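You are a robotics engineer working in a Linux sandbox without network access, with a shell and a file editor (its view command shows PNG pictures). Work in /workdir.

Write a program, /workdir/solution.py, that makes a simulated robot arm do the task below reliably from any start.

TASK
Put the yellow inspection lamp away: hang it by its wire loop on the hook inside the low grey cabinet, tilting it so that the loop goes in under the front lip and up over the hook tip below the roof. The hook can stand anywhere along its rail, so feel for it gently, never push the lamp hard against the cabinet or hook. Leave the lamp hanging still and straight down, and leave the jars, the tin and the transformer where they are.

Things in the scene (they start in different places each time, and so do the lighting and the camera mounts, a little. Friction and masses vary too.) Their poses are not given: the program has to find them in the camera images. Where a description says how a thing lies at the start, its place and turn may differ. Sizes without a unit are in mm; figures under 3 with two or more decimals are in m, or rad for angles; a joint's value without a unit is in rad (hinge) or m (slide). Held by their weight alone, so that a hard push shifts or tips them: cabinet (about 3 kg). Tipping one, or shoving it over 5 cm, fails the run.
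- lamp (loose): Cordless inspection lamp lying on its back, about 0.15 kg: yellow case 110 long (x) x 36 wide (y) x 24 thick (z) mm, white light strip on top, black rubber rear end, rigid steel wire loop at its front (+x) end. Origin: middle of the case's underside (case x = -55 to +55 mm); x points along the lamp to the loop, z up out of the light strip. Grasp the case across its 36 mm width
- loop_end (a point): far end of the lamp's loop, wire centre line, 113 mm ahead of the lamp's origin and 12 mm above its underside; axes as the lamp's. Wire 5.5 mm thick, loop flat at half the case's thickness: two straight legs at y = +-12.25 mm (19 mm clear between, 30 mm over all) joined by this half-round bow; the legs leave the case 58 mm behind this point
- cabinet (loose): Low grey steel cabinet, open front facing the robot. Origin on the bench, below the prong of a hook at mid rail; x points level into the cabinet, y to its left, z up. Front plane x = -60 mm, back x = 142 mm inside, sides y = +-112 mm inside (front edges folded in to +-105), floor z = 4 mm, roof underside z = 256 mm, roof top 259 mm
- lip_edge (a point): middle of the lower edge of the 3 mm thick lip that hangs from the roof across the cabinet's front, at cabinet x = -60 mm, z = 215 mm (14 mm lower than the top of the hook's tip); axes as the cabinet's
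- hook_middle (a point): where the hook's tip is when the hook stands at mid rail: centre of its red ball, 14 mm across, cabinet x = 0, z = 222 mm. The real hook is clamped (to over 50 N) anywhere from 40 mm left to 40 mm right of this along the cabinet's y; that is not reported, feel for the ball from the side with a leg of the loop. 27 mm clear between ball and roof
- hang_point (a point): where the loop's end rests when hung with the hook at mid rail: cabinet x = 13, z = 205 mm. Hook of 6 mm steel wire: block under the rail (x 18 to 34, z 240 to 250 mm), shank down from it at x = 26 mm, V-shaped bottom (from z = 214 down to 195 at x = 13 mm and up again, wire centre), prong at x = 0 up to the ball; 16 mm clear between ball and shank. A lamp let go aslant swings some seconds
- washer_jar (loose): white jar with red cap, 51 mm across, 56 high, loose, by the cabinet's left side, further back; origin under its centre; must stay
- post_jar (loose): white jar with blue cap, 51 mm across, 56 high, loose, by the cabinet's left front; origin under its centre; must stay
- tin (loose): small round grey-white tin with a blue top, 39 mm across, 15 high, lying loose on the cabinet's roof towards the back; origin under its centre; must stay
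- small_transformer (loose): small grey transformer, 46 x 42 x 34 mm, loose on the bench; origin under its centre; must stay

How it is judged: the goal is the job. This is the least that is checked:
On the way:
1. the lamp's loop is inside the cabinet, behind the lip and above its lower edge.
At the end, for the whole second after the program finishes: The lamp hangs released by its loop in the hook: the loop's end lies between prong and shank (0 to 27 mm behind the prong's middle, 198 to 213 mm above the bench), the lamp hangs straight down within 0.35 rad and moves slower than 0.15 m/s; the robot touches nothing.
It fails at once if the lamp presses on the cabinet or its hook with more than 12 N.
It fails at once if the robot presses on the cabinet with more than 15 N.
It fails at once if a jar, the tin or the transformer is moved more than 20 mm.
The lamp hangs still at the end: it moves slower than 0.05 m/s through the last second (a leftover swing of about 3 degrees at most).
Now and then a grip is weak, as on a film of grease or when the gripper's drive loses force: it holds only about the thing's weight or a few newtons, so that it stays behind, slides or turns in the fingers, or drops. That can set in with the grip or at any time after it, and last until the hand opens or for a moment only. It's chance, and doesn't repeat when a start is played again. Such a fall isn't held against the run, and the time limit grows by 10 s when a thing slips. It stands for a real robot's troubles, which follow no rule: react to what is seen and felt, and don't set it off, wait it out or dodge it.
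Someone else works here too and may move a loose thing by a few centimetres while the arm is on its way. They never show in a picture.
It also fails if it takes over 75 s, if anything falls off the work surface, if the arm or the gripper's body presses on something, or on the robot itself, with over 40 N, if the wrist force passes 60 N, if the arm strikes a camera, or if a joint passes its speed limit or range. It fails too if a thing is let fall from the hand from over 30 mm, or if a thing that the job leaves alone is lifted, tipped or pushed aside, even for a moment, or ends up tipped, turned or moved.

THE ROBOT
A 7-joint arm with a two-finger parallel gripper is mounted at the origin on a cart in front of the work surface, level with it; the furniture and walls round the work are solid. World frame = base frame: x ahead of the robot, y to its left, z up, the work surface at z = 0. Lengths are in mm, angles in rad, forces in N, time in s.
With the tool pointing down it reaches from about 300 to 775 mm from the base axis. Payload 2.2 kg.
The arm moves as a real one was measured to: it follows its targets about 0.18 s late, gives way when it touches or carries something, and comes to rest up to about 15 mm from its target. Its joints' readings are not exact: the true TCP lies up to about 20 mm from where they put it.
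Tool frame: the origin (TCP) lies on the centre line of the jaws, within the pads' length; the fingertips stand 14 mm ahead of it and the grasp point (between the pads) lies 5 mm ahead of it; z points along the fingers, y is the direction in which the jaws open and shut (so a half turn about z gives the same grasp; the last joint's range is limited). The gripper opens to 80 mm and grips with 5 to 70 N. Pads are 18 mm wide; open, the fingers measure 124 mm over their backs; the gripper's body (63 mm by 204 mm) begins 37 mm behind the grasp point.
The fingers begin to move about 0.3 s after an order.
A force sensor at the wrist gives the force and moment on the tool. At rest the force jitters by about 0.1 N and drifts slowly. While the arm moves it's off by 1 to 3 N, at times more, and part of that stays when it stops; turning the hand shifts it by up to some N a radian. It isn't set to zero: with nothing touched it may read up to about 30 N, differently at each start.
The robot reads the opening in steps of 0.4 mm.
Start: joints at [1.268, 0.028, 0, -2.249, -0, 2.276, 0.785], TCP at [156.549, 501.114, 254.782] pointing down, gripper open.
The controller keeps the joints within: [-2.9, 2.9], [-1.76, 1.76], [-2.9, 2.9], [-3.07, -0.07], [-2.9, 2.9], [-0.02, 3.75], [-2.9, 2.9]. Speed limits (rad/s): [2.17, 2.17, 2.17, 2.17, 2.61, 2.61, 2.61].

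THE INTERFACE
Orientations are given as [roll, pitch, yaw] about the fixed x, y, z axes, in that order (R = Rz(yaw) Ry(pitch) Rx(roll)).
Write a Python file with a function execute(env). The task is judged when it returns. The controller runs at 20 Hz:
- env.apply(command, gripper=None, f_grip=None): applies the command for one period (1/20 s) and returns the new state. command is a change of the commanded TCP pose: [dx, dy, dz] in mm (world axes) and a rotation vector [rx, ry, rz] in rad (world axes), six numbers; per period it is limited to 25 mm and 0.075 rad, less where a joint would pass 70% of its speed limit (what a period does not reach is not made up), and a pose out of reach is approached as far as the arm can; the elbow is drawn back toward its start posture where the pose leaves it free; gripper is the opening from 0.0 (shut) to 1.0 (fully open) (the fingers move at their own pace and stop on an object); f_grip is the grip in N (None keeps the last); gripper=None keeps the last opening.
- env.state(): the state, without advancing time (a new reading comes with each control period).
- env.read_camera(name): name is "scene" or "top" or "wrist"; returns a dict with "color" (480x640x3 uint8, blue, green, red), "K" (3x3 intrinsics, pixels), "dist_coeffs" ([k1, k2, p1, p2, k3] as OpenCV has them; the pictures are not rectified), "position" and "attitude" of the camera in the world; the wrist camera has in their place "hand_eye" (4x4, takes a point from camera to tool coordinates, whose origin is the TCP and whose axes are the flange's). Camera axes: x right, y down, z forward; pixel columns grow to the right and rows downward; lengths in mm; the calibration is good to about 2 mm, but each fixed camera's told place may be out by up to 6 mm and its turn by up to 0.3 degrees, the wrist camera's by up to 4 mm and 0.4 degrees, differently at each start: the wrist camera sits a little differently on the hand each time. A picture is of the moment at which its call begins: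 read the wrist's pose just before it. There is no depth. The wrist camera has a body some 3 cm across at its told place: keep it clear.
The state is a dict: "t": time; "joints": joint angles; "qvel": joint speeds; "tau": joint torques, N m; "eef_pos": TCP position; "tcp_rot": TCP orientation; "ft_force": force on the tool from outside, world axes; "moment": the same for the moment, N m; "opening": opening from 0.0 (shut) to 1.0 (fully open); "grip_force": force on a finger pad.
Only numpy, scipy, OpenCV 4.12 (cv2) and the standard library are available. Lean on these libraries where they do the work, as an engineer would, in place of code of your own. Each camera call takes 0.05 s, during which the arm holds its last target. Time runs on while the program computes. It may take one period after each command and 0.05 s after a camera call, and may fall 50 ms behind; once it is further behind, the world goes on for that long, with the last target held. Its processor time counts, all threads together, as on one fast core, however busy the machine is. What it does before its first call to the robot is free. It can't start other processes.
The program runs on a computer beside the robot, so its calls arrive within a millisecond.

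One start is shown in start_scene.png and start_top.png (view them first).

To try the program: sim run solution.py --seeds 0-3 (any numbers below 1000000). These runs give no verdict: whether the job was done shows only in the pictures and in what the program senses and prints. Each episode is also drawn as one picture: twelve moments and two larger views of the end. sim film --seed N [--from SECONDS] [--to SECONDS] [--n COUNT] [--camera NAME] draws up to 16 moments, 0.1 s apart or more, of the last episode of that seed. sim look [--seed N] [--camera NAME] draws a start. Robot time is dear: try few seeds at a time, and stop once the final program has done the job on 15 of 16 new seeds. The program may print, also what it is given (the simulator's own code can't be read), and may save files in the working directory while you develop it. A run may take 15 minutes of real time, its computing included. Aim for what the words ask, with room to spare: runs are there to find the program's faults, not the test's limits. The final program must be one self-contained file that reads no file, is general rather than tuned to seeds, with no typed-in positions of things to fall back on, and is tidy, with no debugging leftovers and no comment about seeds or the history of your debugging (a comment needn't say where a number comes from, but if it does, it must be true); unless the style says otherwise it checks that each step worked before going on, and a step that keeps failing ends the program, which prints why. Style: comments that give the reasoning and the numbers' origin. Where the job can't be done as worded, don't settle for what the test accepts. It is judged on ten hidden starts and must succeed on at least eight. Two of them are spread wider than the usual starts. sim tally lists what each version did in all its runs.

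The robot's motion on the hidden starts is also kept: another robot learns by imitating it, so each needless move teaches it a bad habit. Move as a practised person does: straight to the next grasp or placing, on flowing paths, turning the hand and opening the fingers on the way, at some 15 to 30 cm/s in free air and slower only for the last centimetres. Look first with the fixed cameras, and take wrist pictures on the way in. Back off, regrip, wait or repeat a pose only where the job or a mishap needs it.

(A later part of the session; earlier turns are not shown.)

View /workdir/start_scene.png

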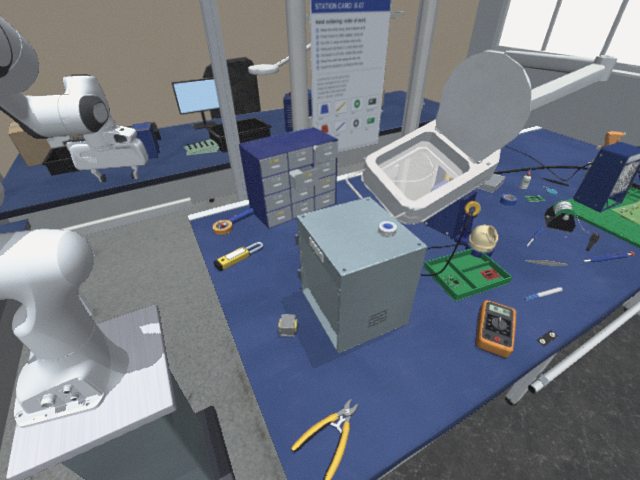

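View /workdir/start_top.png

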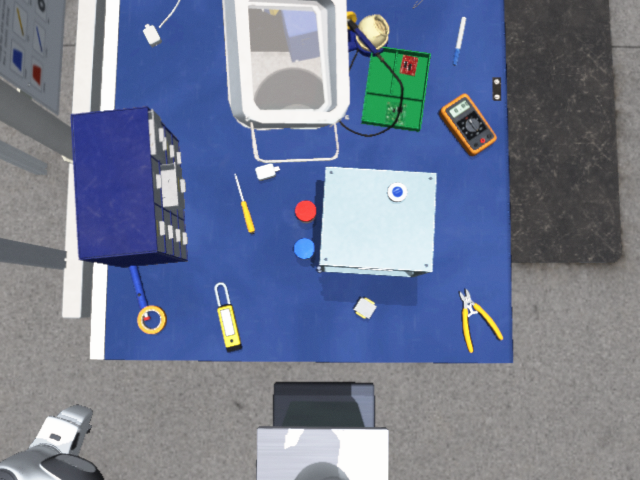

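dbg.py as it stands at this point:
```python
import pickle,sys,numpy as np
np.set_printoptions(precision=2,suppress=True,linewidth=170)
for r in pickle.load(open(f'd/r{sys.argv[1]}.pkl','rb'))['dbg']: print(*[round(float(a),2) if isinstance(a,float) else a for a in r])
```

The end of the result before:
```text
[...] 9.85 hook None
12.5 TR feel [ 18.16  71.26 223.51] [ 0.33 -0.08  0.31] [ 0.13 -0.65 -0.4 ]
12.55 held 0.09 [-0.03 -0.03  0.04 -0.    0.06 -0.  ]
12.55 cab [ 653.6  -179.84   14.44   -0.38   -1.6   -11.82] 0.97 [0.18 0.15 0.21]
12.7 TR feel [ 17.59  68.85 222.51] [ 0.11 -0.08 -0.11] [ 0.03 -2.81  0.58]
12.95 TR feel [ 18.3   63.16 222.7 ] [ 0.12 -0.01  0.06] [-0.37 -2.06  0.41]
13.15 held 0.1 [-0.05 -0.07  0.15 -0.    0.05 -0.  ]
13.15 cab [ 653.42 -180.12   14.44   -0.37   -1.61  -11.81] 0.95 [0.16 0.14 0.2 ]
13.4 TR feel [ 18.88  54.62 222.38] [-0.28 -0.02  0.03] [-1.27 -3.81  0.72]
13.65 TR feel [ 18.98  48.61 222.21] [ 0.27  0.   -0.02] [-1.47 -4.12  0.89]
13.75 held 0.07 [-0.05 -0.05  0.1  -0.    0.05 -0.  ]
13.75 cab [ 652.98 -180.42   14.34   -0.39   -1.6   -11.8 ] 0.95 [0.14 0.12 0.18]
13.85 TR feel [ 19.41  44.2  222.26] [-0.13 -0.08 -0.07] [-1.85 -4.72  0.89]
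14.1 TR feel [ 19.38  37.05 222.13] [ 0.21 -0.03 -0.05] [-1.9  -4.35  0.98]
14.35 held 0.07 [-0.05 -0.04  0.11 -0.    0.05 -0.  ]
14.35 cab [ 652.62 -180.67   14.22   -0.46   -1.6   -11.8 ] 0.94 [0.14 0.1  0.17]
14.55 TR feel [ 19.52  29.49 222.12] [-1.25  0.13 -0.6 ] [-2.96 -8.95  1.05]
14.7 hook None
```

```bash
cd /workdir; cat > raw.py <<'E'
import pickle,sys,numpy as np
np.set_printoptions(precision=2,suppress=True,linewidth=190)
L=pickle.load(open(f'd/r{sys.argv[1]}.pkl','rb'))
for s in L['s']:
    if float(sys.argv[2])<s['t']<float(sys.argv[3]): print(round(s['t'],2),s['eef_pos'],s['tcp_rot']*57.3,s['ft_force'],s['moment'],round(s['opening']*80,1),round(s['grip_force']),s['cmd'][:3])
E
python3 raw.py 2 9.3 10.3; echo; python3 raw.py 2 14.2 15;echo; python3 raw.py 2 2.5 4.9; python3 dbg.py 2 | grep '^9\.[4-9]'
```

```text
9.35 [ 562.93 -120.84  142.49] [-179.79   11.3   167.86] [ 0.05 -0.48 -7.72] [-0.06  0.37  0.01] 35.4 64 [-0.68 -1.43 -0.25]
9.4 [ 562.67 -122.42  142.73] [-179.77   11.32  167.87] [-0.5  -0.59 -8.04] [-0.08  0.36  0.01] 35.4 64 [-0.63 -1.15 -0.24]
9.45 [ 562.39 -124.05  142.93] [-179.74   11.34  167.87] [-0.26 -1.04 -7.99] [-0.08  0.36  0.01] 35.4 64 [-0.53 -0.84 -0.15]
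9.5 [ 562.08 -125.53  142.94] [-179.71   11.34  167.95] [-0.74  0.63 -8.9 ] [0.17 0.42 0.36] 35.4 64 [-0.53 -0.83 -0.1 ]
9.55 [ 561.95 -125.84  142.84] [-179.68   11.33  168.22] [-0.43  0.48 -8.51] [0.11 0.35 0.23] 35.4 64 [-0.51 -1.17  0.2 ]
9.6 [ 561.92 -125.95  142.79] [-179.7    11.32  168.33] [-0.4   0.24 -8.29] [0.09 0.33 0.2 ] 35.4 64 [-0.84 -3.27  0.35]
9.65 [ 561.85 -126.32  142.8 ] [-179.72   11.33  168.39] [-0.    1.42 -7.93] [0.22 0.32 0.34] 35.4 64 [-0.94 -3.31  0.2 ]
9.7 [ 561.76 -126.73  142.83] [-179.73   11.33  168.49] [-0.11  2.86 -8.21] [0.38 0.37 0.51] 35.4 64 [-0.87 -2.81  0.09]
9.8 [ 561.51 -127.68  142.71] [-179.71   11.32  168.83] [-0.56  4.44 -8.68] [0.55 0.39 0.72] 35.4 64 [-0.94 -4.07  0.11]
9.85 [ 561.39 -128.09  142.68] [-179.7    11.31  168.97] [-0.55  5.73 -8.81] [0.66 0.41 0.81] 35.4 64 [ 3.53  9.05 -0.7 ]
9.9 [ 561.38 -128.14  142.68] [-179.68   11.31  169.1 ] [-0.86  4.21 -8.96] [0.51 0.44 0.75] 35.4 64 [-0.61 -0.75 -0.1 ]
9.95 [ 561.46 -127.74  142.65] [-179.68   11.31  169.17] [-0.48  2.22 -8.6 ] [0.26 0.33 0.36] 35.4 64 [-0.18  1.3  -0.94]
10.0 [ 561.48 -127.8   142.68] [-179.68   11.31  169.17] [-0.55  2.43 -8.39] [0.28 0.33 0.45] 35.4 64 [-1.01  0.55 -1.45]
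10.05 [ 561.47 -127.78  142.66] [-179.69   11.31  169.17] [-0.37  2.29 -8.22] [0.26 0.32 0.42] 35.4 64 [-1.62  1.28 -2.2 ]
10.1 [ 561.47 -127.68  142.62] [-179.7    11.31  169.17] [-0.24  1.88 -8.58] [0.21 0.31 0.37] 35.4 64 [-2.36  0.94 -2.74]
10.15 [ 561.38 -127.62  142.54] [-179.71   11.29  169.18] [ 0.37  1.44 -8.06] [0.16 0.19 0.35] 35.4 64 [-3.12  0.73 -3.41]
10.2 [ 560.9  -127.59  142.1 ] [-179.72   11.26  169.18] [ 1.01  0.98 -7.81] [0.15 0.11 0.36] 35.4 64 [-3.39  0.78 -3.74]
10.25 [ 559.84 -127.45  141.07] [-179.7    11.24  169.2 ] [ 1.52  0.59 -7.54] [0.17 0.08 0.4 ] 35.4 64 [-2.81  0.7  -3.12]

14.25 [ 565.17 -128.46  133.6 ] [-179.35   11.36  168.37] [-0.47 -0.92 -8.51] [-0.08  0.38 -0.  ] 35.4 64 [-0.34 -1.24  0.18]
14.3 [ 564.94 -129.61  133.64] [-179.35   11.37  168.4 ] [-0.24 -0.31 -8.44] [-0.08  0.37  0.  ] 35.4 64 [-0.37 -1.38  0.2 ]
14.4 [ 564.44 -131.62  133.56] [-179.33   11.35  168.53] [-0.25  0.37 -8.61] [0.11 0.38 0.26] 35.4 64 [-1.02 -3.01  0.26]
14.45 [ 564.39 -131.83  133.56] [-179.33   11.35  168.69] [-0.35  0.7  -8.34] [0.11 0.37 0.17] 35.4 64 [-0.53 -2.06  0.17]
14.5 [ 564.33 -132.15  133.55] [-179.34   11.35  168.77] [-0.25  1.13 -8.52] [0.17 0.37 0.26] 35.4 64 [-0.87 -3.3   0.06]
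14.55 [ 564.2  -132.65  133.55] [-179.33   11.35  168.89] [-0.67  2.76 -8.93] [0.34 0.39 0.44] 35.4 64 [-0.84 -3.02  0.11]
14.6 [ 564.06 -133.14  133.52] [-179.32   11.34  169.03] [-0.38  4.26 -8.32] [0.47 0.4  0.58] 35.4 64 [-0.74 -2.79  0.11]
14.65 [ 563.93 -133.66  133.51] [-179.31   11.34  169.2 ] [-0.11  5.2  -8.45] [0.6  0.39 0.71] 35.4 64 [-0.74 -2.92  0.19]
14.7 [ 563.78 -134.22  133.52] [-179.31   11.33  169.36] [ 0.1   5.91 -8.6 ] [0.72 0.38 0.86] 35.4 64 [ 2.51  7.78 -0.89]
14.75 [ 563.7  -134.29  133.45] [-179.3    11.32  169.55] [-0.13  4.75 -8.71] [0.58 0.4  0.79] 35.4 64 [-0.02  0.91 -0.3 ]
14.8 [ 563.8  -133.95  133.47] [-179.31   11.32  169.61] [-0.68  3.04 -8.71] [0.36 0.35 0.46] 35.4 64 [-0.53  1.05 -0.67]
14.85 [ 563.81 -133.85  133.44] [-179.32   11.32  169.62] [-0.53  2.64 -8.73] [0.33 0.36 0.46] 35.4 64 [-1.55  0.56 -1.29]
14.9 [ 563.82 -133.85  133.46] [-179.32   11.32  169.62] [-0.44  2.68 -8.55] [0.33 0.36 0.44] 35.4 64 [-2.26  1.   -1.69]
14.95 [ 563.82 -133.85  133.47] [-179.32   11.32  169.61] [-0.56  2.61 -8.59] [0.32 0.36 0.45] 35.4 64 [-3.13  1.14 -2.29]

2.55 [487.18 133.27 145.38] [179.79 -11.84 166.4 ] [-0.6  -2.08 -5.37] [-0.33 -0.4   0.02] 64.2 0 [ -0.14   0.49 -10.13]
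2.65 [485.06 135.26 133.33] [179.69 -14.74 166.93] [-0.58 -0.42 -7.41] [-0.22 -0.32  0.01] 64.2 0 [  4.17  -4.   -20.64]
2.7 [484.34 136.36 126.76] [179.67 -16.09 167.07] [-1.08 -0.97 -5.88] [-0.23 -0.39 -0.01] 64.2 0 [-0.3  -2.26 -9.3 ]
2.75 [483.6  137.15 119.34] [179.63 -17.8  167.11] [-0.95  0.87 -7.  ] [-0.19 -0.4  -0.02] 64.2 0 [ -0.73  -1.14 -10.27]
2.8 [483.2  136.83 110.91] [179.68 -19.74 167.07] [-1.33 -0.73 -7.67] [-0.22 -0.47 -0.02] 64.2 0 [-0.48 -0.97 -9.48]
2.9 [483.11 133.82  91.89] [180.   -23.84 166.94] [-1.47  0.8  -7.6 ] [-0.28 -0.55 -0.01] 64.2 0 [ -0.72  -0.25 -13.1 ]
2.95 [483.93 131.58  82.24] [-179.87  -25.4   166.88] [-0.07 -1.64 -6.3 ] [-0.36 -0.63  0.  ] 64.2 0 [ 0.05  0.91 -3.18]
3.0 [484.82 129.93  72.8 ] [-179.89  -26.7   166.88] [ 0.24 -1.85 -6.5 ] [-0.34 -0.66  0.02] 64.2 0 [-3.29  3.3  -0.61]
3.05 [485.55 128.93  63.78] [-179.97  -27.65  166.91] [ 0.5  -2.95 -7.2 ] [-0.39 -0.76  0.02] 64.2 0 [-2.93  1.39 -1.02]
3.15 [484.63 129.58  50.21] [179.91 -29.01 166.98] [ 0.49 -1.7  -7.26] [-0.36 -0.76  0.  ] 64.2 0 [-2.58 -0.28 -5.03]
3.2 [483.48 130.76  46.17] [179.87 -29.5  167.06] [-0.52 -1.67 -7.09] [-0.38 -0.77  0.  ] 64.2 0 [-1.1  -0.13 -1.55]
3.25 [482.09 132.3   43.61] [179.76 -30.02 167.18] [-0.61 -1.24 -7.11] [-0.35 -0.75 -0.01] 64.2 0 [-0.97 -0.61 -1.79]
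3.3 [480.66 133.98  41.97] [179.59 -30.55 167.34] [-0.15 -1.57 -6.6 ] [-0.33 -0.74 -0.02] 64.2 0 [-0.63 -1.83 -2.39]
3.4 [478.71 135.83  39.95] [179.17 -31.41 167.48] [-0.1  -0.56 -6.76] [-0.32 -0.73 -0.03] 64.2 0 [-0.27 -3.43 -9.35]
3.45 [478.41 135.54  38.97] [179.03 -31.67 167.42] [-0.5  -0.18 -6.02] [-0.31 -0.7  -0.03] 64.2 0 [-0.85 -0.04 -4.07]
3.5 [478.23 134.64  37.31] [178.94 -31.88 167.29] [-0.21 -1.12 -5.68] [-0.34 -0.74 -0.02] 64.2 0 [-1.22  0.72 -3.27]
3.55 [477.69 133.6   34.83] [178.9  -32.16 167.12] [ 0.36 -0.88 -6.1 ] [-0.38 -0.76 -0.  ] 64.2 0 [-1.25  1.11 -2.11]
3.6 [476.78 132.88  31.75] [178.87 -32.51 166.98] [-0.15 -1.59 -5.95] [-0.4  -0.77  0.  ] 64.2 0 [-0.48  1.38 -0.06]
3.65 [475.62 132.75  28.44] [178.82 -32.89 166.91] [-0.16 -2.17 -6.89] [-0.42 -0.78  0.02] 64.2 0 [0.59 0.83 2.2 ]
3.7 [474.47 133.28  25.49] [178.74 -33.23 166.94] [-0.3  -1.9  -6.94] [-0.41 -0.8   0.01] 64.2 0 [ 1.13 -0.19  2.98]
3.75 [473.65 134.09  23.43] [178.68 -33.47 167.11] [-1.05 -0.92 -7.02] [-0.4  -0.81  0.01] 64.2 0 [ 1.22 -1.2   2.76]
3.8 [473.55 134.68  22.64] [178.64 -33.52 167.4 ] [-0.88 -1.69 -5.43] [-0.61 -0.57  0.15] 64.2 1 [ 0.45 -1.19  0.89]
3.85 [474.  134.8  22.9] [178.64 -33.47 167.72] [-1.37 -0.81 -5.29] [-0.38 -0.62  0.01] 64.2 0 [-0.1  -1.08  0.49]
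3.9 [475.2 134.9  23.3] [178.57 -33.32 167.94] [-0.47 -0.55 -6.18] [-0.35 -0.78 -0.  ] 64.2 0 [-0.89 -0.42 -0.74]
3.95 [476.44 134.85  23.58] [178.53 -33.16 167.96] [ 0.2  -0.62 -6.25] [-0.36 -0.81 -0.01] 64.2 0 [-2.1  -0.27 -0.83]
4.0 [477.14 134.6   23.69] [178.52 -33.1  167.81] [ 0.46 -0.45 -6.42] [-0.35 -0.81 -0.02] 64.2 0 [-1.98 -0.08 -0.33]
4.05 [477.25 134.14  23.61] [178.54 -33.14 167.61] [ 0.67 -1.54 -6.82] [-0.37 -0.78 -0.01] 61.9 0 [-0.99  0.2   0.08]
4.1 [477.05 133.58  23.35] [178.62 -33.24 167.43] [ 0.09 -1.43 -6.57] [-0.38 -0.78 -0.01] 57.9 0 [-0.09  0.49  0.43]
4.15 [476.8  133.11  23.11] [178.7  -33.32 167.36] [-0.62 -1.35 -6.45] [-0.38 -0.79 -0.  ] 53.1 0 [0.27 0.63 0.7 ]
4.2 [476.68 132.91  22.91] [178.79 -33.34 167.38] [-0.72 -1.22 -6.25] [-0.4  -0.77  0.02] 48.3 0 [0.16 0.46 0.64]
4.25 [476.72 133.04  22.69] [178.87 -33.29 167.43] [-0.34 -1.21 -6.33] [-0.42 -0.75  0.03] 43.5 0 [-0.14  0.03  0.54]
4.3 [476.95 133.45  22.69] [178.92 -33.2  167.44] [-0.35 -1.41 -6.65] [-0.43 -0.75  0.06] 38.3 0 [-0.44 -0.46  0.58]
4.35 [477.25 134.    22.79] [178.97 -33.12 167.39] [-0.21 -0.98 -7.97] [-0.43 -0.89 -0.01] 35.4 64 [-0.76 -0.85  0.23]
4.4 [477.45 134.55  22.75] [178.99 -33.06 167.3 ] [ 0.12 -0.82 -7.96] [-0.39 -0.92 -0.02] 35.4 64 [-0.84 -0.99  0.09]
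4.5 [477.44 134.75  22.71] [179.03 -33.09 167.18] [-0.09 -0.07 -7.44] [-0.36 -0.92 -0.02] 35.4 64 [-1.56 -1.31  3.56]
4.55 [477.53 134.47  22.79] [179.03 -33.11 167.16] [-0.16 -0.4  -7.93] [-0.36 -0.91 -0.02] 35.4 64 [-1.26  0.28  4.27]
4.6 [477.63 133.89  23.17] [179.08 -33.09 167.13] [ 0.16 -0.85 -8.47] [-0.41 -0.95 -0.01] 35.4 64 [-1.38  0.82  5.58]
4.65 [477.71 133.34  24.18] [179.15 -32.97 167.09] [ 0.03 -1.62 -8.82] [-0.43 -0.98  0.  ] 35.4 64 [-1.49  1.05  6.47]
4.75 [477.55 133.18  29.28] [179.24 -32.45 167.01] [ 0.19 -1.21 -8.93] [-0.44 -0.94  0.02] 35.4 64 [-3.23  1.16 13.52]
4.8 [477.28 133.78  33.26] [179.21 -32.13 167.01] [  0.44  -0.66 -10.1 ] [-0.44 -0.96  0.  ] 35.4 64 [-2.24  0.11  7.94]
4.85 [476.88 134.55  38.5 ] [179.2  -31.68 166.99] [  0.16  -0.41 -10.25] [-0.43 -0.97 -0.  ] 35.4 64 [-2.08 -0.26  8.24]
9.4 TR feel [ 15.87  36.64 231.1 ] [ 0.33 -0.01  0.05] [-2.73 -3.85  0.93]
9.45 TR feel [ 15.9   35.02 231.32] [ 0.59 -0.02  0.03] [-2.71 -3.58  0.69]
9.5 TR feel [ 15.9   33.71 231.33] [-0.63  0.51 -0.71] [-2.73 -3.63  0.67]
9.55 TR feel [ 15.86  33.93 231.2 ] [-0.11  0.11 -0.16] [-3.02 -5.19  0.8 ]
9.6 TR feel [ 15.85  34.01 231.15] [0.1  0.08 0.01] [-3.32 -6.61  0.86]
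9.65 TR feel [ 15.86  33.73 231.15] [ 0.47  0.15 -0.12] [-3.55 -7.67  0.86]
9.7 TR feel [ 15.85  33.48 231.18] [-0.    0.2  -0.63] [-3.78 -8.78  0.83]
9.75 held 0.17 [-0.03  0.    0.12 -0.   -0.03 -0.  ]
9.75 cab [ 652.78 -180.81   14.38   -0.42   -1.6   -11.82] 0.94 [0.14 0.11 0.18]
9.8 TR feel [ 15.96  33.34 231.18] [-0.84  0.39 -0.95] [ -4.3  -11.23   0.96]
9.85 hook None
```

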